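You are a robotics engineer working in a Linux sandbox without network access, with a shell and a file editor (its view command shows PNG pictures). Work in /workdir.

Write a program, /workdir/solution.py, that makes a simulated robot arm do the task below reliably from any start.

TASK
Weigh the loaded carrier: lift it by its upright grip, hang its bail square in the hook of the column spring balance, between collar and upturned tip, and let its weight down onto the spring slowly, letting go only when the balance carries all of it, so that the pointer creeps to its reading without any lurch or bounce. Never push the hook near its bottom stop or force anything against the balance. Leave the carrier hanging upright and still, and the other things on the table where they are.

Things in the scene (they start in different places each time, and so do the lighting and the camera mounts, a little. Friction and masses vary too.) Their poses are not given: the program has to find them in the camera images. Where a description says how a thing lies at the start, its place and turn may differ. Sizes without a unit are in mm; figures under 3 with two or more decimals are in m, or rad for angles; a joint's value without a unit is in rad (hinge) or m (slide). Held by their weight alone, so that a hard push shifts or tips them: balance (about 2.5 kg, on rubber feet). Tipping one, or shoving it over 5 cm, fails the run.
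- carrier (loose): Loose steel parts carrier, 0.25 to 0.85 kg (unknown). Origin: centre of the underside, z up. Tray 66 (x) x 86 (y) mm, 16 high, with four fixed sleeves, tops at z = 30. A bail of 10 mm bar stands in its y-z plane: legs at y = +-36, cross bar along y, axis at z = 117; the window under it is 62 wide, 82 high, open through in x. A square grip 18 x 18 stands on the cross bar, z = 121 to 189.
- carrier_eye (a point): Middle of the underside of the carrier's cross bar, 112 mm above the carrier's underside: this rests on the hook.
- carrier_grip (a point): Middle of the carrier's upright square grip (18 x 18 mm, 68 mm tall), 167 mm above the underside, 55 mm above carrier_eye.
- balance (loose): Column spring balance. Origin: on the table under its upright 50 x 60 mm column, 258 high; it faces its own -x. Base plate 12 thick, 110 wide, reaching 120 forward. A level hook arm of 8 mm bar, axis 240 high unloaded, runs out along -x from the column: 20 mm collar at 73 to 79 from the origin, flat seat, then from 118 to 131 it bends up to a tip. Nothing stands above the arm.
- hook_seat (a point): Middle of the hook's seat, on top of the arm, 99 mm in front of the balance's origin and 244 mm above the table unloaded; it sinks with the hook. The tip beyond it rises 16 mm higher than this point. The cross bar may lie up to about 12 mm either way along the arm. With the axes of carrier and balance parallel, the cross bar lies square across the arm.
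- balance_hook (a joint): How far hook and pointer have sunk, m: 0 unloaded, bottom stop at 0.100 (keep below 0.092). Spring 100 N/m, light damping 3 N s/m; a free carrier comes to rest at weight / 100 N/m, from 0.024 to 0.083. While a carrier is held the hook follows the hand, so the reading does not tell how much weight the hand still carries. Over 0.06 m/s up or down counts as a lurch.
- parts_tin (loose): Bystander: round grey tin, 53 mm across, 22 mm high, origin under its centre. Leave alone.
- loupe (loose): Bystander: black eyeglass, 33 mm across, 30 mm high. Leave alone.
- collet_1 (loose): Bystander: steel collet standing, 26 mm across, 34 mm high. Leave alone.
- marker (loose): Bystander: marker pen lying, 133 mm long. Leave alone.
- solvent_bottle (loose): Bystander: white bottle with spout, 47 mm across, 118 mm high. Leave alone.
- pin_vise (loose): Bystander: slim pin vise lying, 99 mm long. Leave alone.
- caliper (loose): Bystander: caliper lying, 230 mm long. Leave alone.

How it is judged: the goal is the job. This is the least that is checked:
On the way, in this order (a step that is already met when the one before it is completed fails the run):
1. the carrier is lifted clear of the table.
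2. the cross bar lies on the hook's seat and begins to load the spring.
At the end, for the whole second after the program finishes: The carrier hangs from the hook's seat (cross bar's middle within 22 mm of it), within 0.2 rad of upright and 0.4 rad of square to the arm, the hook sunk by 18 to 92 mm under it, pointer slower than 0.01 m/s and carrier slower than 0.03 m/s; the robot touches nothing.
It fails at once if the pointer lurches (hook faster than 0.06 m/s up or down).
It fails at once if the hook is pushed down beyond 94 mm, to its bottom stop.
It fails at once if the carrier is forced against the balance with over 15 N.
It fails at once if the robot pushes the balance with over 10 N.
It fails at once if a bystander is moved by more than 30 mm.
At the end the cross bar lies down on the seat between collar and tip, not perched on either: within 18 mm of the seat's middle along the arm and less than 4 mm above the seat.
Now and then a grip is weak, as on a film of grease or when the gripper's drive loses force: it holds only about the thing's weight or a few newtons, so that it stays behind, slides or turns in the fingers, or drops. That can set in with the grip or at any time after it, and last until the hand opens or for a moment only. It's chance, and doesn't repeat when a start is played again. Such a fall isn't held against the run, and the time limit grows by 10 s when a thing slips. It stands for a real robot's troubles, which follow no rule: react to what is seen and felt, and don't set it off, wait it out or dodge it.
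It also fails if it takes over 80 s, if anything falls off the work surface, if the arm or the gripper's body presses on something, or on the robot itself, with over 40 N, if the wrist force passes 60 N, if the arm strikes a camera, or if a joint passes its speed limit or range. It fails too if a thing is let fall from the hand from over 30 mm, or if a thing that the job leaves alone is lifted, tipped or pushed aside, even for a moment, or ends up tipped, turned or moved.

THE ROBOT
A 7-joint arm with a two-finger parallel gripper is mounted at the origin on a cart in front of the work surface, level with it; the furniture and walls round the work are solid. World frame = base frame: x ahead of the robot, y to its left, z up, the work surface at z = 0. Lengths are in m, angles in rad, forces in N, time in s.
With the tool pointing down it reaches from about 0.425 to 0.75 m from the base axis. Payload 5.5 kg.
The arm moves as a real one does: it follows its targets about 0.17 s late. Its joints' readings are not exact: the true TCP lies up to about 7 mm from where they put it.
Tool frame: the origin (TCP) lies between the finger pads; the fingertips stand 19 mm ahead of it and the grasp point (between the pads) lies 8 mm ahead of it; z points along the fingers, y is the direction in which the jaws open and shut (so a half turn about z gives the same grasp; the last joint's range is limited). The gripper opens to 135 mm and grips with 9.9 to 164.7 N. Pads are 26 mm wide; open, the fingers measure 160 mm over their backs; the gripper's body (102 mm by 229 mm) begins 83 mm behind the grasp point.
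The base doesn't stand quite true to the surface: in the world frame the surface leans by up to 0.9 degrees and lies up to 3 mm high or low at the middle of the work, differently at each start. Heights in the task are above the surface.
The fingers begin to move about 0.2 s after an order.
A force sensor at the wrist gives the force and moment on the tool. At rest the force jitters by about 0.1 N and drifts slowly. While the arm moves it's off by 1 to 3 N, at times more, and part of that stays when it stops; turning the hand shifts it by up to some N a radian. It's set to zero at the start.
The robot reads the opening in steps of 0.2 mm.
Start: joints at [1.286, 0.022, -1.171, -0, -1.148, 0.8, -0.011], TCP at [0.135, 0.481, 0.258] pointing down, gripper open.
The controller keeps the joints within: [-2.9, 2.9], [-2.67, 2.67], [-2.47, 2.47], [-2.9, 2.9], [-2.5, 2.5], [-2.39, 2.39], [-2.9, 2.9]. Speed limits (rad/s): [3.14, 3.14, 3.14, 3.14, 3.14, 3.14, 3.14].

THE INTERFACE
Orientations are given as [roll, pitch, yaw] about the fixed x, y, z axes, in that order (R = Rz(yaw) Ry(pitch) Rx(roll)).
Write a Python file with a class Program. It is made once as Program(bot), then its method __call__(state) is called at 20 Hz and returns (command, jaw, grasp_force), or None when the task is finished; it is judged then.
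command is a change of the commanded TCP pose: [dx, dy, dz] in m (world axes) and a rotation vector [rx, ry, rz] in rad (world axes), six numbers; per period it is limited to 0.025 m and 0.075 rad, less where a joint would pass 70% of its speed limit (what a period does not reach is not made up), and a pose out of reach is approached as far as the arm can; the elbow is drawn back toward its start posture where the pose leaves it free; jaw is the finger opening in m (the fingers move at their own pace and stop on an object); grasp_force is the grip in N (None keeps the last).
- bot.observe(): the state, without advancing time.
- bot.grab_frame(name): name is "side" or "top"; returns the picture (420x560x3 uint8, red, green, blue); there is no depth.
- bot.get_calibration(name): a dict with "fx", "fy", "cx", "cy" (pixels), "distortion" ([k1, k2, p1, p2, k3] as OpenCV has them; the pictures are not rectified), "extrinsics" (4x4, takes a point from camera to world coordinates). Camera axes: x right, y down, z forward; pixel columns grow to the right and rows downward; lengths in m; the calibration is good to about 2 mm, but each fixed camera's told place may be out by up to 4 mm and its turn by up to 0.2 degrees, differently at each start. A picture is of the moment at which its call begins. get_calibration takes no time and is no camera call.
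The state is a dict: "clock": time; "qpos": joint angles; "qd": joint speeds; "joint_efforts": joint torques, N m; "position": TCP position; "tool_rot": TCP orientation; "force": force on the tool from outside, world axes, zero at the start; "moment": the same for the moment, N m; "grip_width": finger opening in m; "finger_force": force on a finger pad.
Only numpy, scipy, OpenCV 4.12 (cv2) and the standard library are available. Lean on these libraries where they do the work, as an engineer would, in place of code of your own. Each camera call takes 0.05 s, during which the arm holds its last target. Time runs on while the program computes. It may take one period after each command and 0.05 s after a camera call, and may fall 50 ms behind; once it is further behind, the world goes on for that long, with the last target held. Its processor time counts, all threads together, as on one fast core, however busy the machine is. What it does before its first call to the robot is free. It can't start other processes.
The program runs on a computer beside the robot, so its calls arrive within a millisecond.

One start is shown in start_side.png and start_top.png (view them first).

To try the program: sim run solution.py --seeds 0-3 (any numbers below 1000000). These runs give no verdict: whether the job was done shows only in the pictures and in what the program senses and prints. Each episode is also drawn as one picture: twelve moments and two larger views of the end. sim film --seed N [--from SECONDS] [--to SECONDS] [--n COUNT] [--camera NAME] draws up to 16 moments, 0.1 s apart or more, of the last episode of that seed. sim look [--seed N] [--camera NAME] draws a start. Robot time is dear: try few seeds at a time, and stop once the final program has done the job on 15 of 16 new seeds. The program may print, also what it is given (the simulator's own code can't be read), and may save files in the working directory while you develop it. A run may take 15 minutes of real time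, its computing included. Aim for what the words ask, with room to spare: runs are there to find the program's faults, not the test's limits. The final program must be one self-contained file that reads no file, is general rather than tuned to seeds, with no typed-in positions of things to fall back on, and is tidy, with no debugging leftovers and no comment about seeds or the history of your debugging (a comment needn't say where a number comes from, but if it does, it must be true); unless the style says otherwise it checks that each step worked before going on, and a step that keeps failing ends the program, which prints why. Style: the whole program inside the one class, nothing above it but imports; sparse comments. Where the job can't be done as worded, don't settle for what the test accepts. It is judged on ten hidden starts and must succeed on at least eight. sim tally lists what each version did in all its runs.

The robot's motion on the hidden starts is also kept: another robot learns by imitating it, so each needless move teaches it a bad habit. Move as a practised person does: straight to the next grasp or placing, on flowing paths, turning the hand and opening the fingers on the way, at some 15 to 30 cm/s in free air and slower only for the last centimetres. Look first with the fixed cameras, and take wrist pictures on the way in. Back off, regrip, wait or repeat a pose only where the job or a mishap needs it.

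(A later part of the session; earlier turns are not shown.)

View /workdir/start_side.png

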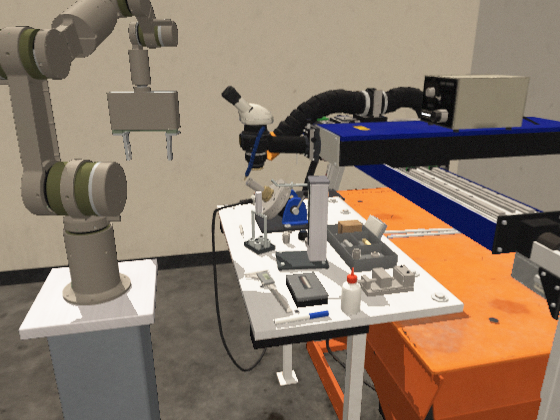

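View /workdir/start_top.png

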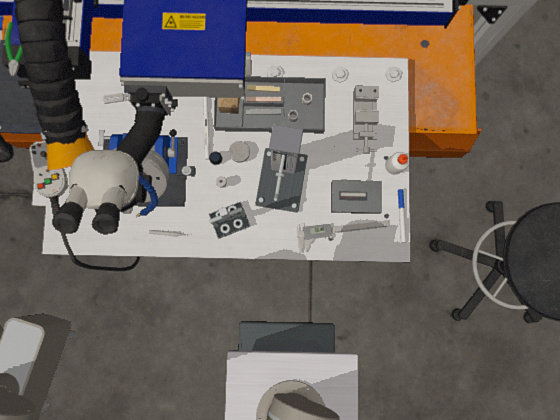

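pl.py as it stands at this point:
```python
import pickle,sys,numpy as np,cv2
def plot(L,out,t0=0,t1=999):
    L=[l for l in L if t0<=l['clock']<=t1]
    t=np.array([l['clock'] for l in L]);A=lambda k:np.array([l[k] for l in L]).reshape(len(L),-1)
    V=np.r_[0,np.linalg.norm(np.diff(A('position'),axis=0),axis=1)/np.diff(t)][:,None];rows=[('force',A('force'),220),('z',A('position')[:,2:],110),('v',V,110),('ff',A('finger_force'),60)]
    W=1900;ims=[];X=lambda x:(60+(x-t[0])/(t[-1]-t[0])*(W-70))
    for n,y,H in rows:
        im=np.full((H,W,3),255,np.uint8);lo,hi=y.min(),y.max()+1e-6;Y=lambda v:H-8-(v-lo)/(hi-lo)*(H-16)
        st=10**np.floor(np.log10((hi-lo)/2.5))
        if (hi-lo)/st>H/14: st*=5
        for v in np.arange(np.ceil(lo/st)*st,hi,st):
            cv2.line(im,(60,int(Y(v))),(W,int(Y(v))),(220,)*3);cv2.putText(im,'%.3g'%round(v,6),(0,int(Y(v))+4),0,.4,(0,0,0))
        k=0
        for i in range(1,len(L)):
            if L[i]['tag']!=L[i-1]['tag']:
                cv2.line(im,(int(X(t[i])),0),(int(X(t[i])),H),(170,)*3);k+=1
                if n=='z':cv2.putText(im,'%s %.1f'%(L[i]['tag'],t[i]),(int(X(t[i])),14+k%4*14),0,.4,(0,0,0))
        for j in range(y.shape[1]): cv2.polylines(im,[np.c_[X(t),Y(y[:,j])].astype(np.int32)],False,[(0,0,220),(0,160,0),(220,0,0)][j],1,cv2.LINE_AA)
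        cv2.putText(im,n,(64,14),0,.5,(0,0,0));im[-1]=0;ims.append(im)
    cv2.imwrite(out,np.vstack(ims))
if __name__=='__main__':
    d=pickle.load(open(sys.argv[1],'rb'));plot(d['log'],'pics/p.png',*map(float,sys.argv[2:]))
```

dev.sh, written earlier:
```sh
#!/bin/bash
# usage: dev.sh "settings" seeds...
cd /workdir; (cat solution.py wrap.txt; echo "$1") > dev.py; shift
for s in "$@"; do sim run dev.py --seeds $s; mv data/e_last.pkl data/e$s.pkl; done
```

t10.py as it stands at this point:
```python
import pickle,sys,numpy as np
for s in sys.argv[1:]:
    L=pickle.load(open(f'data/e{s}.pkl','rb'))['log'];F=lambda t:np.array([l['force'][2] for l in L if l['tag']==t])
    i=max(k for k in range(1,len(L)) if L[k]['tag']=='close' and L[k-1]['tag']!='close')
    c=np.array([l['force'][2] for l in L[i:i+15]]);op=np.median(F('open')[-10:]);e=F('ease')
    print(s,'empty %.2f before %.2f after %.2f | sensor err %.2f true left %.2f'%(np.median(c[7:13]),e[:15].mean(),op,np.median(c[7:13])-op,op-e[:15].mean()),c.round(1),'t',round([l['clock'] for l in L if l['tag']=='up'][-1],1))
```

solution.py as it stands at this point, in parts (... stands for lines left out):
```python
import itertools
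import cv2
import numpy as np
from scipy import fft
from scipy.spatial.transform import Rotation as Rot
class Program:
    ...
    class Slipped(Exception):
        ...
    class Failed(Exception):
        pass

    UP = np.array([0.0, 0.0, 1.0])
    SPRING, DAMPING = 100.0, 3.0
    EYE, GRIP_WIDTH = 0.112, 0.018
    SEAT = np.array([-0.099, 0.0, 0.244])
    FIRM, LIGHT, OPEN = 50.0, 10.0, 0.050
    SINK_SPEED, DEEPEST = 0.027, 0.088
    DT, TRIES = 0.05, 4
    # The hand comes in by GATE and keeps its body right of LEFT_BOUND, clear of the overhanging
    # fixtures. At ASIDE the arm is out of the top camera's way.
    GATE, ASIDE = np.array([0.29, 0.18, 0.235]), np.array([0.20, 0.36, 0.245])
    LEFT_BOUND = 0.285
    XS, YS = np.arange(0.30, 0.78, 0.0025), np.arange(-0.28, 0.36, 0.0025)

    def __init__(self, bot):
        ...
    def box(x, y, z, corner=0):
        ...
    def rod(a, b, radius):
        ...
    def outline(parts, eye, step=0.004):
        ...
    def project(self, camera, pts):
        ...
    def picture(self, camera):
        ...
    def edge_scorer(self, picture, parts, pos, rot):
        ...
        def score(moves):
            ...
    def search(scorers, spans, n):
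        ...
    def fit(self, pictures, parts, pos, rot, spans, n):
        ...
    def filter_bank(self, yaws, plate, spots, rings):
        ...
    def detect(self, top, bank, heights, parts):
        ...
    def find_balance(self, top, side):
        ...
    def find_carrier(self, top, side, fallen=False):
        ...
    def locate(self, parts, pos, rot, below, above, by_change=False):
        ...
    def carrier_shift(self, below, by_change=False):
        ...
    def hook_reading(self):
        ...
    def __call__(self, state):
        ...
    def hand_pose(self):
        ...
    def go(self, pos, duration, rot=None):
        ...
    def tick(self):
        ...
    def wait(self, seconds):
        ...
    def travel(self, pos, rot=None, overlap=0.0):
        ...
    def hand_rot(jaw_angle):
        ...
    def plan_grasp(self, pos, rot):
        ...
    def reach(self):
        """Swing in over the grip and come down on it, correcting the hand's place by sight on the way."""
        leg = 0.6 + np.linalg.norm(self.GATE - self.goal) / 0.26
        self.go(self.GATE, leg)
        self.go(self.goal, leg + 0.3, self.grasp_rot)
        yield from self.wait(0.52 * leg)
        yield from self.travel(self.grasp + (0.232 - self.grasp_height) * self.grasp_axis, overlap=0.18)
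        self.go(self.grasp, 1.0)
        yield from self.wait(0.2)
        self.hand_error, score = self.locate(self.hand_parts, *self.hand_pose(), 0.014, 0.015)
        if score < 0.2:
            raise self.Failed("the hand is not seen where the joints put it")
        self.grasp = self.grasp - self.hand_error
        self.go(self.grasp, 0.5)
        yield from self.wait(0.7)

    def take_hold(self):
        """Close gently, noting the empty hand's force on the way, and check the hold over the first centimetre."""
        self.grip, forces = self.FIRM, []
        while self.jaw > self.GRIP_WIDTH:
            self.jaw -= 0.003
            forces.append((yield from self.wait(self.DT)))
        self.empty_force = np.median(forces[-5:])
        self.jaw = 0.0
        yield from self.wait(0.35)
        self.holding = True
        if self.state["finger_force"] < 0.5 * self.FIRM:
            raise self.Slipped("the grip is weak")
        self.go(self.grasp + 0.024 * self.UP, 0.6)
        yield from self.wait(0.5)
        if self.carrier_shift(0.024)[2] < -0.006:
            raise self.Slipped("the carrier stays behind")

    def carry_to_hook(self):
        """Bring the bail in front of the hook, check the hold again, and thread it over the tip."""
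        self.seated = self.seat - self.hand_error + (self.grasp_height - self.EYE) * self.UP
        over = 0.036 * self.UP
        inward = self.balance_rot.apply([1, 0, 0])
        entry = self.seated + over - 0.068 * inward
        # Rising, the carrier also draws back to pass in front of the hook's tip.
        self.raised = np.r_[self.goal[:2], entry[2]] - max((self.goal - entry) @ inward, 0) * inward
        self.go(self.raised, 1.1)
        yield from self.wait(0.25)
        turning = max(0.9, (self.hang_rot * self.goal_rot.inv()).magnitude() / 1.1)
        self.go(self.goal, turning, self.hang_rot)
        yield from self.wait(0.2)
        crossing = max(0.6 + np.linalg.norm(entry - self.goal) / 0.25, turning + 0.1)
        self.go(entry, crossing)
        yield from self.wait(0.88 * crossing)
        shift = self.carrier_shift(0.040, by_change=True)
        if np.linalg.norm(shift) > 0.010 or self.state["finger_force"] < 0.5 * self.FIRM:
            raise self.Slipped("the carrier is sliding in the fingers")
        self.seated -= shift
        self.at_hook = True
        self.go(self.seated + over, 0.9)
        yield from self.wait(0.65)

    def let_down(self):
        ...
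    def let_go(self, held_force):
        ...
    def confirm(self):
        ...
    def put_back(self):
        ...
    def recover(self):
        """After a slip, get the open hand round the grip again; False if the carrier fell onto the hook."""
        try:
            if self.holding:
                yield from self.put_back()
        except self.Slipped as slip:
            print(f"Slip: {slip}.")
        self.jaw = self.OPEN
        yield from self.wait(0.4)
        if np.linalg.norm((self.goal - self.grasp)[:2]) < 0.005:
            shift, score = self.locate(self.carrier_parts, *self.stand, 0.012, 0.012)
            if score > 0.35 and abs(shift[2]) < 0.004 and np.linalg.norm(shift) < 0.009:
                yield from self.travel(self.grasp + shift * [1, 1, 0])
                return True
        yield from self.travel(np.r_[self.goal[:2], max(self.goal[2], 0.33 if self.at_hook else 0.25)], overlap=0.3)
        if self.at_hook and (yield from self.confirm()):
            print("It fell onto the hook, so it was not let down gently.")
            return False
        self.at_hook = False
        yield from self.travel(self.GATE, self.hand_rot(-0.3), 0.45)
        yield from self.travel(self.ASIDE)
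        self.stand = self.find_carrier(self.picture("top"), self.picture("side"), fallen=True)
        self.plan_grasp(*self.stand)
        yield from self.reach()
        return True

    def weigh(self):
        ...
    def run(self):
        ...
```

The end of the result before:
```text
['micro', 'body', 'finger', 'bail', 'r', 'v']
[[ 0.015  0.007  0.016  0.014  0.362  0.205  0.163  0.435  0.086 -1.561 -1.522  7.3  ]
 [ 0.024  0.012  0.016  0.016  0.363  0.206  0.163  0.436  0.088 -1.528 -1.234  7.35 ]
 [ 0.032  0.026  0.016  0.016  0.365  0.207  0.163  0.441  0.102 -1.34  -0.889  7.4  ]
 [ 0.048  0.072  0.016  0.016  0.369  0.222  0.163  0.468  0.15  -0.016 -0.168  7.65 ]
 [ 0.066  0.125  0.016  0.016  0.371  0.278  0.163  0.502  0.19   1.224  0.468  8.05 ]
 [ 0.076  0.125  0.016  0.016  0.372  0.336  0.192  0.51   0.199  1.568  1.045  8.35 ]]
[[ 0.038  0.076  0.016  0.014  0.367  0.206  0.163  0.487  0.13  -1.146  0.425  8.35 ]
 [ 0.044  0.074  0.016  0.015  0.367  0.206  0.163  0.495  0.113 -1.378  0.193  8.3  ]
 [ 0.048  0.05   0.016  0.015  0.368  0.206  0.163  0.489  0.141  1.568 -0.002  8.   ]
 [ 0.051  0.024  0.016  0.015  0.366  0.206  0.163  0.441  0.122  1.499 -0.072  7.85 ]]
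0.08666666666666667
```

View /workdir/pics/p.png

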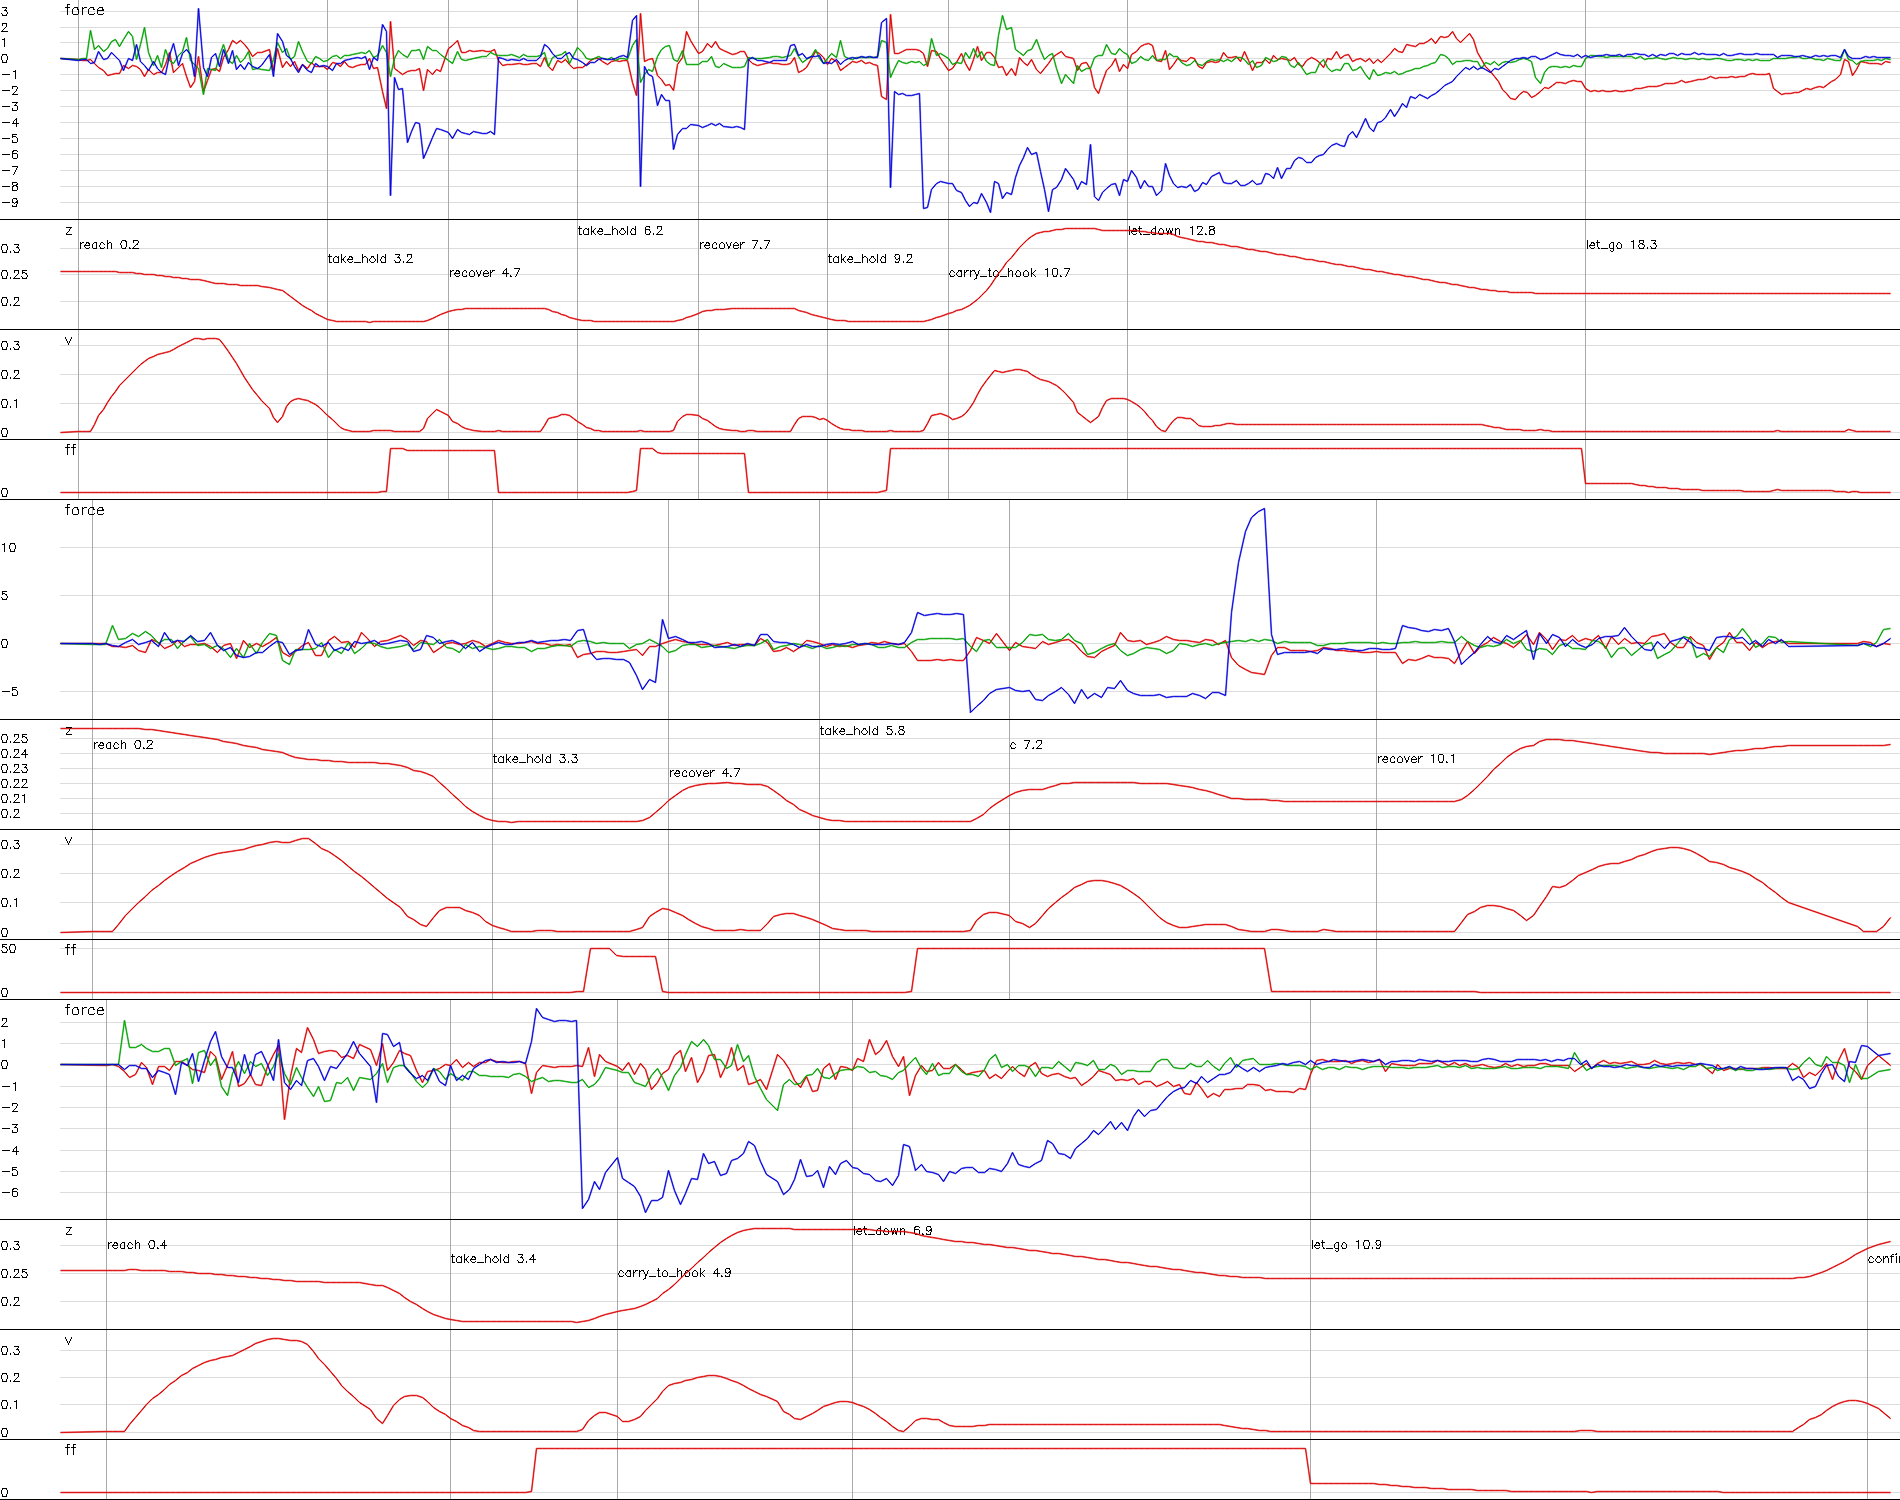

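```bash
cd /workdir; python3 - <<'E'
t=open('solution.py').read()
def rep(a,b):
    global t
    assert a in t,a
    t=t.replace(a,b)
rep("DT, TRIES = 0.05, 4","DT, TRIES = 0.05, 6")
rep("self.GATE - self.goal) / 0.26","self.GATE - self.goal) / 0.24")
rep("0.52 * leg","0.56 * leg")
rep("overlap=0.18)","overlap=0.3)")
rep("self.go(self.grasp, 1.0)\n        yield from self.wait(0.2)","self.go(self.grasp, 1.0)\n        yield from self.wait(0.25)")
rep("self.go(self.grasp, 0.5)\n        yield from self.wait(0.7)","self.go(self.grasp, 0.5)\n        yield from self.wait(0.65)")
rep("0.9)\n        yield from self.wait(0.65)","0.9)\n        yield from self.wait(0.5)")
rep("turning + 0.1)","turning + 0.1, 1.0)")
open('solution.py','w').write(t)
E
python3 t7.py | sed -n '1,7p'; ./dev.sh "AFTER=1;SNAP={}" 13 14;  python3 -c "
import pickle,numpy as np
np.set_printoptions(linewidth=200)
for s in(13,14):
    L=pickle.load(open(f'data/e{s}.pkl','rb'))['log'];D=[l for l in L if l['tag']=='let_down']
    z=np.array([l['position'][2] for l in D]);print((-np.diff(z)*2e4).round().astype(int),((z[0]-z[::5])*1e3).round())
    D=[l for l in L if l['clock']<8];p=np.array([l['position'] for l in D]);t=np.array([l['clock'] for l in D]);print((np.linalg.norm(np.diff(p,axis=0),axis=1)/np.diff(t)*100).round().astype(int)[::2])
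"; sed -n '/def find_balance/,$p' solution.py; awk 'length>120' solution.py
```

```text
['micro', 'body', 'finger', 'bail', 'r', 'v']
[[ 0.014  0.007  0.014  0.014  0.358  0.205  0.163  0.435  0.086 -1.561 -1.522  7.15 ]
 [ 0.023  0.012  0.015  0.016  0.359  0.206  0.163  0.436  0.088 -1.528 -1.234  7.2  ]
 [ 0.034  0.026  0.016  0.016  0.361  0.207  0.163  0.441  0.102 -1.34  -0.889  7.25 ]
 [ 0.05   0.072  0.016  0.016  0.364  0.222  0.163  0.468  0.15  -0.016 -0.168  7.5  ]
 [ 0.066  0.125  0.016  0.016  0.365  0.278  0.163  0.502  0.19   1.224  0.468  7.85 ]
 [ 0.076  0.125  0.016  0.016  0.366  0.336  0.192  0.51   0.199  1.568  1.045  8.2  ]]
seed 13: ran (21.32 s, 0.92 s of it while the program computed)
  peaks (forces smoothed over 0.04 s; joint_speed as a share of its limit): {'wrist_N': 7.9, 'joint_speed': 0.49}
  printed:
    Let go; the hand was still carrying -0.20 N.
    The carrier hangs still; the balance reads 6.8 N.
    FINAL eye-seat mm [ -0.31  -0.27 -68.96] rot [0.01 0.03 0.01] 0.4898827
seed 13 drawn, picture: /workdir/pics/film_31_13.png
1 run
seed 14: ran (21.63 s, 0.68 s of it while the program computed)
  peaks (forces smoothed over 0.04 s; joint_speed as a share of its limit): {'wrist_N': 9.2, 'joint_speed': 0.36}
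  printed:
    Let go; the hand was still carrying +0.06 N.
    The carrier hangs still; the balance reads 7.4 N.
    FINAL eye-seat mm [  1.55   0.47 -77.04] rot [-0.02 -0.   -0.02] 0.52043295
seed 14 drawn, picture: /workdir/pics/film_32_14.png
1 run
[ 1  3  9 15 20 24 26 26 26 13  1  5 32 46 49 50 48 34 22 18 18 19 23 25 26 26 26 26 27 27 27 27 27 27 27 27 27 27 27 27 27 27 27 27 27 27 27 27 27 27 27 27 27 27 27 27 27 27 27 27 27 27 27 27 27 27
 27 27 27 27 27 27 27 27 27 26 24 22 19 17 14 12 11  9  8  8  7  6  4  2  1  0  0  0  0  0] [  0.   2.   8.  15.  23.  29.  36.  42.  49.  56.  63.  69.  76.  83.  90.  96. 102. 104. 106. 106.]
[ 0  0  2  7 11 15 18 20 23 24 26 26 26 27 28 29 29 30 30 27 24 20 16 11  7  3  8 10  8  4  2  0  0  0  0  0  0  0  0  0  0  1  7  7  4  5  8 11 15 18 20 21 21 20 19 17 15 12  7  4  4  9 10 11 11 10
  7  4  0  3  5  5  2  2  2  3  3]
[ 3  6 11 17 22 25 27 27 26 16  3  1 24 42 46 47 46 44 40 26 19 18 19 20 22 23 24 25 27 28 28 27 27 27 27 27 27 27 27 27 27 27 27 27 27 27 27 27 27 27 27 27 27 27 27 27 27 27 27 27 27 27 27 27 27 27
 27 27 27 27 27 27 27 27 27 27 27 27 27 27 27 27 25 23 19 15 12 10  8  7  6  5  4  2  1  1  0  0  0  0] [  0.   3.   9.  15.  25.  30.  36.  43.  50.  57.  63.  70.  77.  84.  90.  97. 104. 110. 113. 114. 114.]
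[ 0  0  2  7 11 14 17 20 23 24 26 26 26 26 27 28 28 29 30 27 24 21 18 15  9  7 13 14 12 10  6  3  1  1  0  0  0  0  1  0  0  0  4  7  6  3  4 11 16 19 21 22 23 23 22 22 22 22 21 20 17 12  8  5  7  9
 11 11 11  9  6  2  0  4  5  4  3]
    def find_balance(self, top, side):
        pos, rot, score = self.detect(top, self.balance_bank, (0.012, 0.013), self.balance_parts)
        seen, _, side_score = self.fit([side], self.balance_parts, pos, rot, [0.016, 0, 0.016, 0, 0, 0], 15)
        if min(score, side_score) < 0.3:
            raise self.Failed("the balance was not found")
        self.cal["side"]["extrinsics"][:3, 3] -= seen - pos
        self.balance_pos, self.balance_rot, self.seat = pos, rot, pos + rot.apply(self.SEAT)
        self.backdrop = side[1]

    def find_carrier(self, top, side, fallen=False):
        parts = self.carrier_parts
        pos, rot, _ = self.detect(top, self.carrier_bank, (0.014, 0.030), parts)
        pos, rot, score = self.fit([top, side], parts, pos, rot, [0.002, 0.002, 0.004, 0, 0, 0], 5)
        if fallen:
            # It may have come to rest with one edge up on something.
            leaning = pos + 0.005 * self.UP, rot
            for spans, n in (([0, 0, 0.006, 0.25, 0.25, 0], 13), ([0.003, 0.003, 0.003, 0.04, 0.04, 0.05], 3)):
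                leaning = self.fit([top, side], parts, *leaning[:2], spans, n)
            if leaning[2] > score + 0.03:
                pos, rot, score = leaning
        if score < 0.4:
            raise self.Failed("no standing carrier was found on the table")
        return pos, rot

    def locate(self, parts, pos, rot, below, above, by_change=False):
        """Shift of a model from where it is expected, across the side camera's view and upward, and the score.

        Against clutter, by_change also weighs the edges in what has changed since the first picture.
        """
        side = self.picture("side")
        pictures = [side, ("side", side[1] - self.backdrop)] if by_change else [side]
        scorers = [self.edge_scorer(p, parts, pos, rot) for p in pictures]
        across = np.cross(pos - self.cal["side"]["extrinsics"][:3, 3], self.UP)
        axes = np.array([[*across / np.linalg.norm(across), 0, 0, 0], [*self.UP, 0, 0, 0]])
        best = np.zeros(6)
        for a, z in ((np.arange(-0.014, 0.015, 0.002), np.arange(-below, above, 0.002)),
                     (np.linspace(-0.0015, 0.0015, 7),) * 2):
            moves = best + np.array(list(itertools.product(a, z))) @ axes
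            scores = np.array([score(moves) for score in scorers])
            k = scores.sum(0).argmax()
            best = moves[k]
        return best[:3], scores[-1, k]

    def carrier_shift(self, below, by_change=False):
        """How far the carrier is from where the hand should be holding it."""
        pos, rot = self.hand_pose()
        pos = pos + self.hand_error + rot.apply([0, 0, self.grasp_height])
        return self.locate(self.carrier_parts, pos, rot * self.rot_in_hand, below, 0.008, by_change)[0]

    def hook_reading(self):
        """How far the hook has sunk under the hanging carrier; None if no carrier hangs on the seat."""
        pos = self.seat - self.EYE * self.UP
        shift, score = self.locate(self.carrier_parts, pos, self.balance_rot, 0.096, -0.012, by_change=True)
        return -shift[2] if score > 0.25 else None

    # ---- motion ----

    def __call__(self, state):
        self.state = state
        return next(self.script, None)

    def hand_pose(self):
        state = self.bot.observe()
        return state["position"], Rot.from_euler("xyz", state["tool_rot"])

    def go(self, pos, duration, rot=None):
        """Start a smooth stroke to a new goal; strokes that overlap in time add up to one flowing path."""
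        rot = self.goal_rot if rot is None else rot
        stroke = np.r_[pos - self.goal, (rot * self.goal_rot.inv()).as_rotvec()]
        self.strokes.append((self.bot.observe()["clock"], duration, stroke))
        self.goal, self.goal_rot = np.array(pos), rot

    def tick(self):
        """Send one period's command and watch the wrist and the fingers."""
        now = self.bot.observe()["clock"] + self.DT
        self.strokes = [s for s in self.strokes if now < s[0] + s[1]]
        left = sum((stroke * (1 + np.cos(np.pi * (now - start) / span)) / 2
                    for start, span, stroke in self.strokes), np.zeros(6))
        shift = self.goal - left[:3] - self.target
        turn = (Rot.from_rotvec(-left[3:]) * self.goal_rot * self.target_rot.inv()).as_rotvec()
        scale = 1 / max(1, np.linalg.norm(shift) / 0.024, np.linalg.norm(turn) / 0.074)
        self.target, self.target_rot = self.target + scale * shift, Rot.from_rotvec(scale * turn) * self.target_rot
        yield scale * np.r_[shift, turn], self.jaw, self.grip
        if np.linalg.norm(self.state["force"]) > 35:
            raise self.Failed("the hand ran into something")
        if self.holding and self.state["grip_width"] < 0.012:
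            self.holding = False
            raise self.Slipped("the carrier left the fingers")

    def wait(self, seconds):
        """Let the motion run; returns the mean vertical force meanwhile."""
        end, forces = self.bot.observe()["clock"] + seconds - 0.01, []
        while not forces or self.state["clock"] < end:
            yield from self.tick()
            forces.append(self.state["force"][2])
        return np.mean(forces)

    def travel(self, pos, rot=None, overlap=0.0):
        """A stroke at an easy pace; returns when all but the share overlap of its time has passed."""
        turn = 0 if rot is None else (rot * self.goal_rot.inv()).magnitude()
        duration = max(0.6 + np.linalg.norm(pos - self.goal) / 0.25, turn / 1.0)
        self.go(pos, duration, rot)
        yield from self.wait((1 - overlap) * duration)

    # ---- the job ----

    @staticmethod
    def hand_rot(jaw_angle):
        """Tool pointing down, its jaws closing along jaw_angle."""
        return Rot.from_euler("xyz", [np.pi, 0, jaw_angle - np.pi / 2])

    def plan_grasp(self, pos, rot):
        """Of the grip's faces, take the pair that keeps the hand's body clear and needs the least turning."""
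        yaw, balance_yaw = rot.as_euler("xyz")[2], self.balance_rot.as_euler("xyz")[2]
        present = self.goal_rot.as_euler("xyz")[2] + np.pi / 2
        top = pos + rot.apply(0.24 * self.UP)
        hook = self.balance_pos + self.balance_rot.apply(np.outer(np.linspace(-0.131, 0, 15), [1, 0, 0]))
        options = []
        for quarter in range(-3, 3):
            angle, hang_angle = yaw + quarter * np.pi / 2, balance_yaw - quarter % 2 * np.pi / 2
            if -1.9 < angle < 1.05:
                outside = abs(self.hand_rot(angle).inv().apply(hook - top)[:, :2]) - [0.035, 0.115]
                hook_gap = np.linalg.norm(outside.clip(0), axis=1).min() - 0.010
                left_gap = self.LEFT_BOUND - top[1] - 0.104 * abs(np.sin(angle)) - 0.020 * abs(np.cos(angle)) - 0.011
                cost = abs(angle - present) + abs(hang_angle - angle)
                cost += 60 * max(0.012 - hook_gap, 0) + 200 * max(0.010 - left_gap, 0)
                # Close to the hook, a higher hold keeps the body above it.
                options.append((cost, quarter, hang_angle, 0.163 if hook_gap > 0.012 else 0.192))
        _, quarter, hang_angle, self.grasp_height = min(options)
        self.rot_in_hand = self.hand_rot(quarter * np.pi / 2).inv()
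        self.grasp_rot, self.hang_rot = rot * self.rot_in_hand.inv(), self.hand_rot(hang_angle)
        self.grasp_axis = rot.apply(self.UP)
        self.grasp = pos + self.grasp_height * self.grasp_axis

    def reach(self):
        """Swing in over the grip and come down on it, correcting the hand's place by sight on the way."""
        leg = 0.6 + np.linalg.norm(self.GATE - self.goal) / 0.24
        self.go(self.GATE, leg)
        self.go(self.goal, leg + 0.3, self.grasp_rot)
        yield from self.wait(0.56 * leg)
        yield from self.travel(self.grasp + (0.232 - self.grasp_height) * self.grasp_axis, overlap=0.3)
        self.go(self.grasp, 1.0)
        yield from self.wait(0.25)
        self.hand_error, score = self.locate(self.hand_parts, *self.hand_pose(), 0.014, 0.015)
        if score < 0.2:
            raise self.Failed("the hand is not seen where the joints put it")
        self.grasp = self.grasp - self.hand_error
        self.go(self.grasp, 0.5)
        yield from self.wait(0.65)

    def take_hold(self):
        """Close gently, noting the empty hand's force on the way, and check the hold over the first centimetre."""
        self.grip, forces = self.FIRM, []
        while self.jaw > self.GRIP_WIDTH:
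            self.jaw -= 0.003
            forces.append((yield from self.wait(self.DT)))
        self.empty_force = np.median(forces[-5:])
        self.jaw = 0.0
        yield from self.wait(0.35)
        self.holding = True
        if self.state["finger_force"] < 0.5 * self.FIRM:
            raise self.Slipped("the grip is weak")
        self.go(self.grasp + 0.024 * self.UP, 0.6)
        yield from self.wait(0.5)
        if self.carrier_shift(0.024)[2] < -0.006:
            raise self.Slipped("the carrier stays behind")

    def carry_to_hook(self):
        """Bring the bail in front of the hook, check the hold again, and thread it over the tip."""
        self.seated = self.seat - self.hand_error + (self.grasp_height - self.EYE) * self.UP
        over = 0.036 * self.UP
        inward = self.balance_rot.apply([1, 0, 0])
        entry = self.seated + over - 0.068 * inward
        # Rising, the carrier also draws back to pass in front of the hook's tip.
        self.raised = np.r_[self.goal[:2], entry[2]] - max((self.goal - entry) @ inward, 0) * inward
        self.go(self.raised, 1.1)
        yield from self.wait(0.25)
        turning = max(0.9, (self.hang_rot * self.goal_rot.inv()).magnitude() / 1.1)
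        self.go(self.goal, turning, self.hang_rot)
        yield from self.wait(0.2)
        crossing = max(0.6 + np.linalg.norm(entry - self.goal) / 0.25, turning + 0.1, 1.0)
        self.go(entry, crossing)
        yield from self.wait(0.88 * crossing)
        shift = self.carrier_shift(0.040, by_change=True)
        if np.linalg.norm(shift) > 0.010 or self.state["finger_force"] < 0.5 * self.FIRM:
            raise self.Slipped("the carrier is sliding in the fingers")
        self.seated -= shift
        self.at_hook = True
        self.go(self.seated + over, 0.9)
        yield from self.wait(0.5)

    def let_down(self):
        """Lower until the hand feels empty, each newton still carried being 10 mm to go; returns the force then."""
        ceiling, floor = self.seated[2], self.seated[2] - self.DEEPEST
        levels, speed, to_go = [], 0.0, np.inf
        while to_go > 0:
            carried = self.empty_force - self.state["force"][2] + self.DAMPING * speed
            levels.append(self.state["position"][2] - carried / self.SPRING)
            to_go = self.goal[2] - np.clip(np.mean(levels[-14:]), floor, ceiling)
            speed = min(speed + 0.008, self.SINK_SPEED, 4 * max(to_go, 0) + 0.005)
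            self.goal[2] -= speed * self.DT
            yield from self.tick()
        for _ in range(self.TRIES):
            yield from self.wait(0.25)
            carried = self.empty_force - (yield from self.wait(0.25))
            if abs(carried) < 0.25:
                return self.empty_force - carried
            lower = min(carried / self.SPRING, self.goal[2] - floor)
            duration = 0.2 + 2 * abs(lower) / self.SINK_SPEED
            self.go(self.goal - lower * self.UP, duration)
            yield from self.wait(duration)
        raise self.Failed("the balance does not take the carrier's weight")

    def let_go(self, held_force):
        """Ease the pads off so slowly that any last bit of load creeps over, then open and rise."""
        self.holding = False
        self.grip, self.jaw = self.LIGHT, self.GRIP_WIDTH - 0.0004
        while self.state["finger_force"] > 0.15 and self.jaw < self.GRIP_WIDTH + 0.00015:
            self.jaw += self.DT * (0.00003 + 0.00004 * min(self.state["finger_force"], self.LIGHT))
            yield from self.tick()
        rate, forces = 0.00005, []
        while self.jaw < 0.040:
            rate = min(1.4 * rate, 0.006 if self.state["finger_force"] > 0.02 else 0.06)
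            self.jaw += self.DT * rate
            forces.append((yield from self.wait(self.DT)))
        print(f"Let go; the hand was still carrying {np.median(forces[-10:]) - held_force:+.2f} N.")
        yield from self.travel(self.goal + 0.070 * self.UP, overlap=0.2)

    def confirm(self):
        """Watch until the carrier hangs still; False if it is not on the hook."""
        readings = []
        for _ in range(60):
            yield from self.wait(self.DT)
            readings.append(self.hook_reading())
            recent = [r for r in readings[-4:] if r is not None]
            if len(readings) >= 4 and not recent:
                return False
            if len(recent) == 4 and np.ptp(recent) < 0.0018:
                print(f"The carrier hangs still; the balance reads {self.SPRING * np.mean(recent):.1f} N.")
                return True
        raise self.Failed("the carrier does not come to rest on the hook")

    def put_back(self):
        """Stand a badly held carrier where it was taken from."""
        if np.linalg.norm((self.goal - self.grasp)[:2]) > 0.005:
            yield from self.travel(self.raised, self.grasp_rot, 0.3)
            yield from self.travel(self.grasp + 0.045 * self.UP)
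        if self.goal[2] > self.grasp[2] + 0.001:
            yield from self.wait(0.35)
            gap = self.hand_pose()[0][2] - self.grasp[2] + self.carrier_shift(0.040)[2]
            if gap > 0.004:
                yield from self.travel(self.goal - (gap - 0.002) * self.UP)
        self.holding = False

    def recover(self):
        """After a slip, get the open hand round the grip again; False if the carrier fell onto the hook."""
        try:
            if self.holding:
                yield from self.put_back()
        except self.Slipped as slip:
            print(f"Slip: {slip}.")
        self.jaw = self.OPEN
        yield from self.wait(0.4)
        if np.linalg.norm((self.goal - self.grasp)[:2]) < 0.005:
            shift, score = self.locate(self.carrier_parts, *self.stand, 0.012, 0.012)
            if score > 0.35 and abs(shift[2]) < 0.004 and np.linalg.norm(shift) < 0.009:
                yield from self.travel(self.grasp + shift * [1, 1, 0])
                return True
        yield from self.travel(np.r_[self.goal[:2], max(self.goal[2], 0.33 if self.at_hook else 0.25)], overlap=0.3)
        if self.at_hook and (yield from self.confirm()):
            print("It fell onto the hook, so it was not let down gently.")
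            return False
        self.at_hook = False
        yield from self.travel(self.GATE, self.hand_rot(-0.3), 0.45)
        yield from self.travel(self.ASIDE)
        self.stand = self.find_carrier(self.picture("top"), self.picture("side"), fallen=True)
        self.plan_grasp(*self.stand)
        yield from self.reach()
        return True

    def weigh(self):
        top, side = self.picture("top"), self.picture("side")
        self.find_balance(top, side)
        self.stand = self.find_carrier(top, side)
        self.plan_grasp(*self.stand)
        yield from self.reach()
        for _ in range(self.TRIES):
            try:
                yield from self.take_hold()
                yield from self.carry_to_hook()
                held_force = yield from self.let_down()
                yield from self.let_go(held_force)
                if (yield from self.confirm()):
                    return
                raise self.Failed("the carrier is not seen on the hook")
            except self.Slipped as slip:
                print(f"Slip: {slip}.")
            if not (yield from self.recover()):
                return
        raise self.Failed("the grip keeps slipping")

    def run(self):
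        self.cal = {name: self.bot.get_calibration(name) for name in ("top", "side")}
        self.target, self.target_rot = self.hand_pose()
        self.strokes, self.goal, self.goal_rot = [], self.target.copy(), self.target_rot
        self.jaw, self.grip = self.OPEN, self.FIRM
        self.holding = self.at_hook = False
        try:
            yield from self.weigh()
        except self.Failed as reason:
            print(f"Stopped: {reason}.")
```

```bash
cd /workdir; python3 - <<'E'
t=open('solution.py').read()
def rep(a,b):
    global t
    assert a in t,a
    t=t.replace(a,b)
rep('''                yield from self.travel(self.grasp + shift * [1, 1, 0])
''','''                shift[2] = 0
                self.grasp, self.stand = self.grasp + shift, (self.stand[0] + shift, self.stand[1])
                yield from self.travel(self.grasp, self.grasp_rot)
''')
rep("while to_go > 0:","while to_go > 0.0004:")
rep("/ 0.25, turn / 1.0)","/ 0.25, turn / self.TURN_SPEED)")
rep(".magnitude() / 1.1)",".magnitude() / self.TURN_SPEED)")
rep("    SINK_SPEED, DEEPEST = 0.027, 0.088","    SINK_SPEED, TURN_SPEED, DEEPEST = 0.027, 1.1, 0.088")
rep('''    def weigh(self):
''','''    def weigh(self):
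        """The whole job, taking the carrier afresh after each slip."""
''')
open('solution.py','w').write(t)
E
./dev.sh "AFTER=1;SNAP={}
_s=Base.carrier_shift
def cs(s,below,by_change=False):
    r=_s(s,below,by_change)
    if by_change and not hasattr(s,'did'): s.did=1;r[2]-=.02
    return r
Base.carrier_shift=cs" 7; python3 pl.py data/e7.pkl 0 18; sed -n 1,62p solution.py
```

View /workdir/pics/p.png

```text
seed 7: ran (29.94 s, 0.84 s of it while the program computed)
  peaks (forces smoothed over 0.04 s; joint_speed as a share of its limit): {'wrist_N': 8.37, 'joint_speed': 0.42}
  printed:
    Slip: the carrier is sliding in the fingers.
    Let go; the hand was still carrying -0.16 N.
    The carrier hangs still; the balance reads 3.3 N.
    FINAL eye-seat mm [ -1.17   0.71 -33.63] rot [-0.   -0.    0.01] 0.421202
seed 7 drawn, picture: /workdir/pics/film_33_7.png
1 run
import itertools

import cv2
import numpy as np
from scipy import fft
from scipy.spatial.transform import Rotation as Rot


class Program:
    """Hangs the carrier on the spring balance and hands its weight over gently.

    Poses are kept in the frame of the top camera with the table at z = 0; the side camera
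    and the arm's readings are registered to that frame from the pictures.
    """

    class Slipped(Exception):
        pass

    class Failed(Exception):
        pass

    UP = np.array([0.0, 0.0, 1.0])
    SPRING, DAMPING = 100.0, 3.0
    EYE, GRIP_WIDTH = 0.112, 0.018
    SEAT = np.array([-0.099, 0.0, 0.244])
    FIRM, LIGHT, OPEN = 50.0, 10.0, 0.050
    SINK_SPEED, TURN_SPEED, DEEPEST = 0.027, 1.1, 0.088
    DT, TRIES = 0.05, 6
    # The hand comes in by GATE and keeps its body right of LEFT_BOUND, clear of the overhanging
    # fixtures. At ASIDE the arm is out of the top camera's way.
    GATE, ASIDE = np.array([0.29, 0.18, 0.235]), np.array([0.20, 0.36, 0.245])
    LEFT_BOUND = 0.285
    XS, YS = np.arange(0.30, 0.78, 0.0025), np.arange(-0.28, 0.36, 0.0025)

    def __init__(self, bot):
        box, rod = self.box, self.rod
        self.carrier_parts = [box((-33, 33), (-43, 43), (0, 16)), box((-9, 9), (-9, 9), (121, 189)),
                              rod((0, -41, 117), (0, 41, 117), 5)]
        self.carrier_parts += [rod((0, y, 16), (0, y, 117), 5) for y in (-36, 36)]
        self.carrier_parts += [rod((x, y, 16), (x, y, 30), r)
                               for x in (-18, 18) for y in (-16.5, 16.5) for r in (5.5, 11)]
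        self.balance_parts = [box((-120, 30), (-55, 55), (2, 12)), box((-25, 25), (-30, 30), (12, 256)),
                              box((-26, 26), (-33, 33), (256, 259)), rod((-25, 0, 240), (-118, 0, 240), 4),
                              rod((-73, 0, 240), (-79, 0, 240), 10), rod((-118, 0, 240), (-131, 0, 256), 4)]
        self.balance_parts += [rod((x, y, 12), (x, y, 13), 5) for x in (-103, 17) for y in (-42.5, 42.5)]
        self.hand_parts = [box((-31, 31), (-115, 115), (-217, -90), 11)]
        self.carrier_bank = self.filter_bank(range(-90, 90, 6), (0, 33, 43), (0, 18, 16.5),
                                             ((5, -2.5), (11, 1), (13, -1)))
        self.balance_bank = self.filter_bank(range(-48, 49, 4), (-45, 75, 55), (-43, 60, 42.5),
                                             ((5, 3), (10, -1)))
        self.bot, self.state = bot, None
        self.script = self.run()

    # ---- models and vision ----

    @staticmethod
    def box(x, y, z, corner=0):
        """A part is an upright prism with rounded corners: centre, axes, half sizes, corner radius."""
        lo, hi = np.array([x, y, z]).T / 1000
        return (lo + hi) / 2, np.eye(3), (hi - lo) / 2, corner / 1000

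    @staticmethod
```

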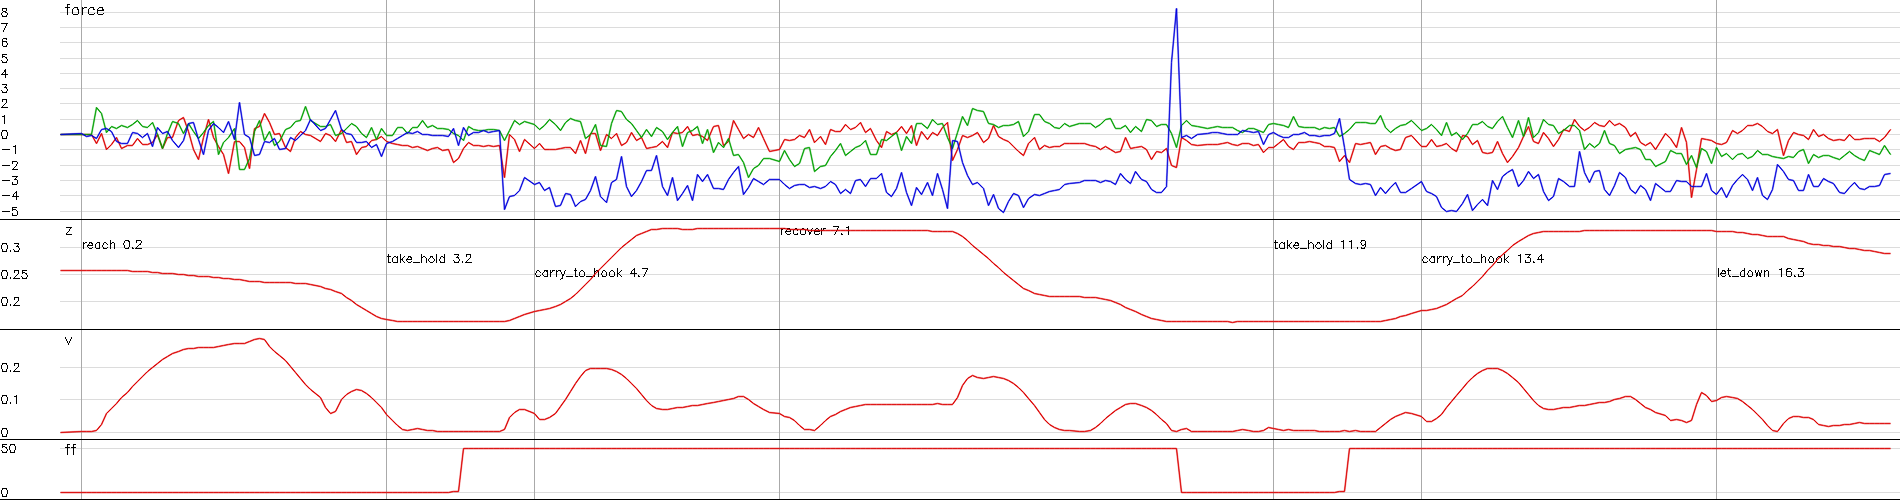

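```bash
cd /workdir; sed -i 's/if gap > 0.004:/if gap > 0.005:/; s/(gap - 0.002)/(gap - 0.003)/' solution.py; sim run solution.py --seeds 100-103; sim run solution.py --seeds 104-107
```

```text
seed 100: ran (17.27 s, 0.12 s of it while the program computed)
  peaks (forces smoothed over 0.04 s; joint_speed as a share of its limit): {'wrist_N': 7.41, 'joint_speed': 0.37}
  printed:
    Let go; the hand was still carrying -0.11 N.
    The carrier hangs still; the balance reads 6.1 N.
seed 101: ran (19.63 s, 0.08 s of it while the program computed)
  peaks (forces smoothed over 0.04 s; joint_speed as a share of its limit): {'wrist_N': 6.88, 'joint_speed': 0.33}
  printed:
    Slip: the carrier stays behind.
    Let go; the hand was still carrying +0.10 N.
    The carrier hangs still; the balance reads 5.7 N.
seed 102: ran (15.79 s, 0.09 s of it while the program computed)
  peaks (forces smoothed over 0.04 s; joint_speed as a share of its limit): {'wrist_N': 5.05, 'joint_speed': 0.31}
  printed:
    Let go; the hand was still carrying +0.16 N.
    The carrier hangs still; the balance reads 3.7 N.
seed 103: ran (20.7 s, 0.15 s of it while the program computed)
  peaks (forces smoothed over 0.04 s; joint_speed as a share of its limit): {'wrist_N': 8.21, 'joint_speed': 0.4}
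  printed:
    Let go; the hand was still carrying -0.41 N.
    The carrier hangs still; the balance reads 6.7 N.
seed 100 drawn, picture: /workdir/pics/film_37_100.png
seed 101 drawn, picture: /workdir/pics/film_37_101.png
seed 102 drawn, picture: /workdir/pics/film_37_102.png
seed 103 drawn, picture: /workdir/pics/film_37_103.png
4 run
seed 104: ran (17.74 s, 0.29 s of it while the program computed)
  peaks (forces smoothed over 0.04 s; joint_speed as a share of its limit): {'wrist_N': 8.09, 'joint_speed': 0.32}
  printed:
    Let go; the hand was still carrying +0.35 N.
    The carrier hangs still; the balance reads 6.7 N.
seed 105: ran (16.81 s, 0.11 s of it while the program computed)
  peaks (forces smoothed over 0.04 s; joint_speed as a share of its limit): {'wrist_N': 6.31, 'joint_speed': 0.28}
  printed:
    Let go; the hand was still carrying -0.00 N.
    The carrier hangs still; the balance reads 4.7 N.
seed 106: ran (16.19 s, 0.09 s of it while the program computed)
  peaks (forces smoothed over 0.04 s; joint_speed as a share of its limit): {'wrist_N': 4.88, 'joint_speed': 0.27}
  printed:
    Let go; the hand was still carrying -0.16 N.
    The carrier hangs still; the balance reads 4.0 N.
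seed 107: ran (17.27 s, 0.12 s of it while the program computed)
  peaks (forces smoothed over 0.04 s; joint_speed as a share of its limit): {'wrist_N': 9.09, 'joint_speed': 0.32}
  printed:
    Let go; the hand was still carrying -0.15 N.
    The carrier hangs still; the balance reads 7.6 N.
seed 104 drawn, picture: /workdir/pics/film_41_104.png
seed 105 drawn, picture: /workdir/pics/film_41_105.png
seed 106 drawn, picture: /workdir/pics/film_41_106.png
seed 107 drawn, picture: /workdir/pics/film_41_107.png
4 run
```

```bash
cd /workdir; ./dev.sh "AFTER=0;SNAP={}" 103 104; python3 -c "
import pickle,cv2,numpy as np
from pl import plot
o=[]
np.set_printoptions(precision=2,suppress=True,linewidth=200)
for s in (103,104):
    d=pickle.load(open(f'data/e{s}.pkl','rb'));L=d['log']
    print(np.array([l['force'][2] for l in L if l['tag']=='take_hold'][:15]))
    for l in L: l['force']=np.clip(l['force'],-1.5,1.5);l['finger_force']=min(l['finger_force'],10)
    plot(L,'pics/p.png');o.append(cv2.imread('pics/p.png'))
cv2.imwrite('pics/p.png',np.vstack(o))"
```

View /workdir/pics/p.png

```text
seed 103: ran (21.06 s, 0.16 s of it while the program computed)
  peaks (forces smoothed over 0.04 s; joint_speed as a share of its limit): {'wrist_N': 8.2, 'joint_speed': 0.4}
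  printed:
    Let go; the hand was still carrying -0.36 N.
    The carrier hangs still; the balance reads 6.7 N.
seed 103 drawn, picture: /workdir/pics/film_42_103.png
1 run
seed 104: ran (17.1 s, 0.05 s of it while the program computed)
  peaks (forces smoothed over 0.04 s; joint_speed as a share of its limit): {'wrist_N': 8.08, 'joint_speed': 0.32}
  printed:
    Let go; the hand was still carrying +0.25 N.
    The carrier hangs still; the balance reads 6.7 N.
seed 104 drawn, picture: /workdir/pics/film_43_104.png
1 run
[-0.53 -0.81 -0.25 -0.11  0.01 -0.01  0.09  0.1  -0.14  0.04  0.08  0.06  0.23  2.64  0.87]
[ 0.38 -0.2  -0.28 -0.13  0.   -0.01  0.02 -0.1  -0.13  0.01  0.12 -0.12 -0.04  0.04  0.58]
```

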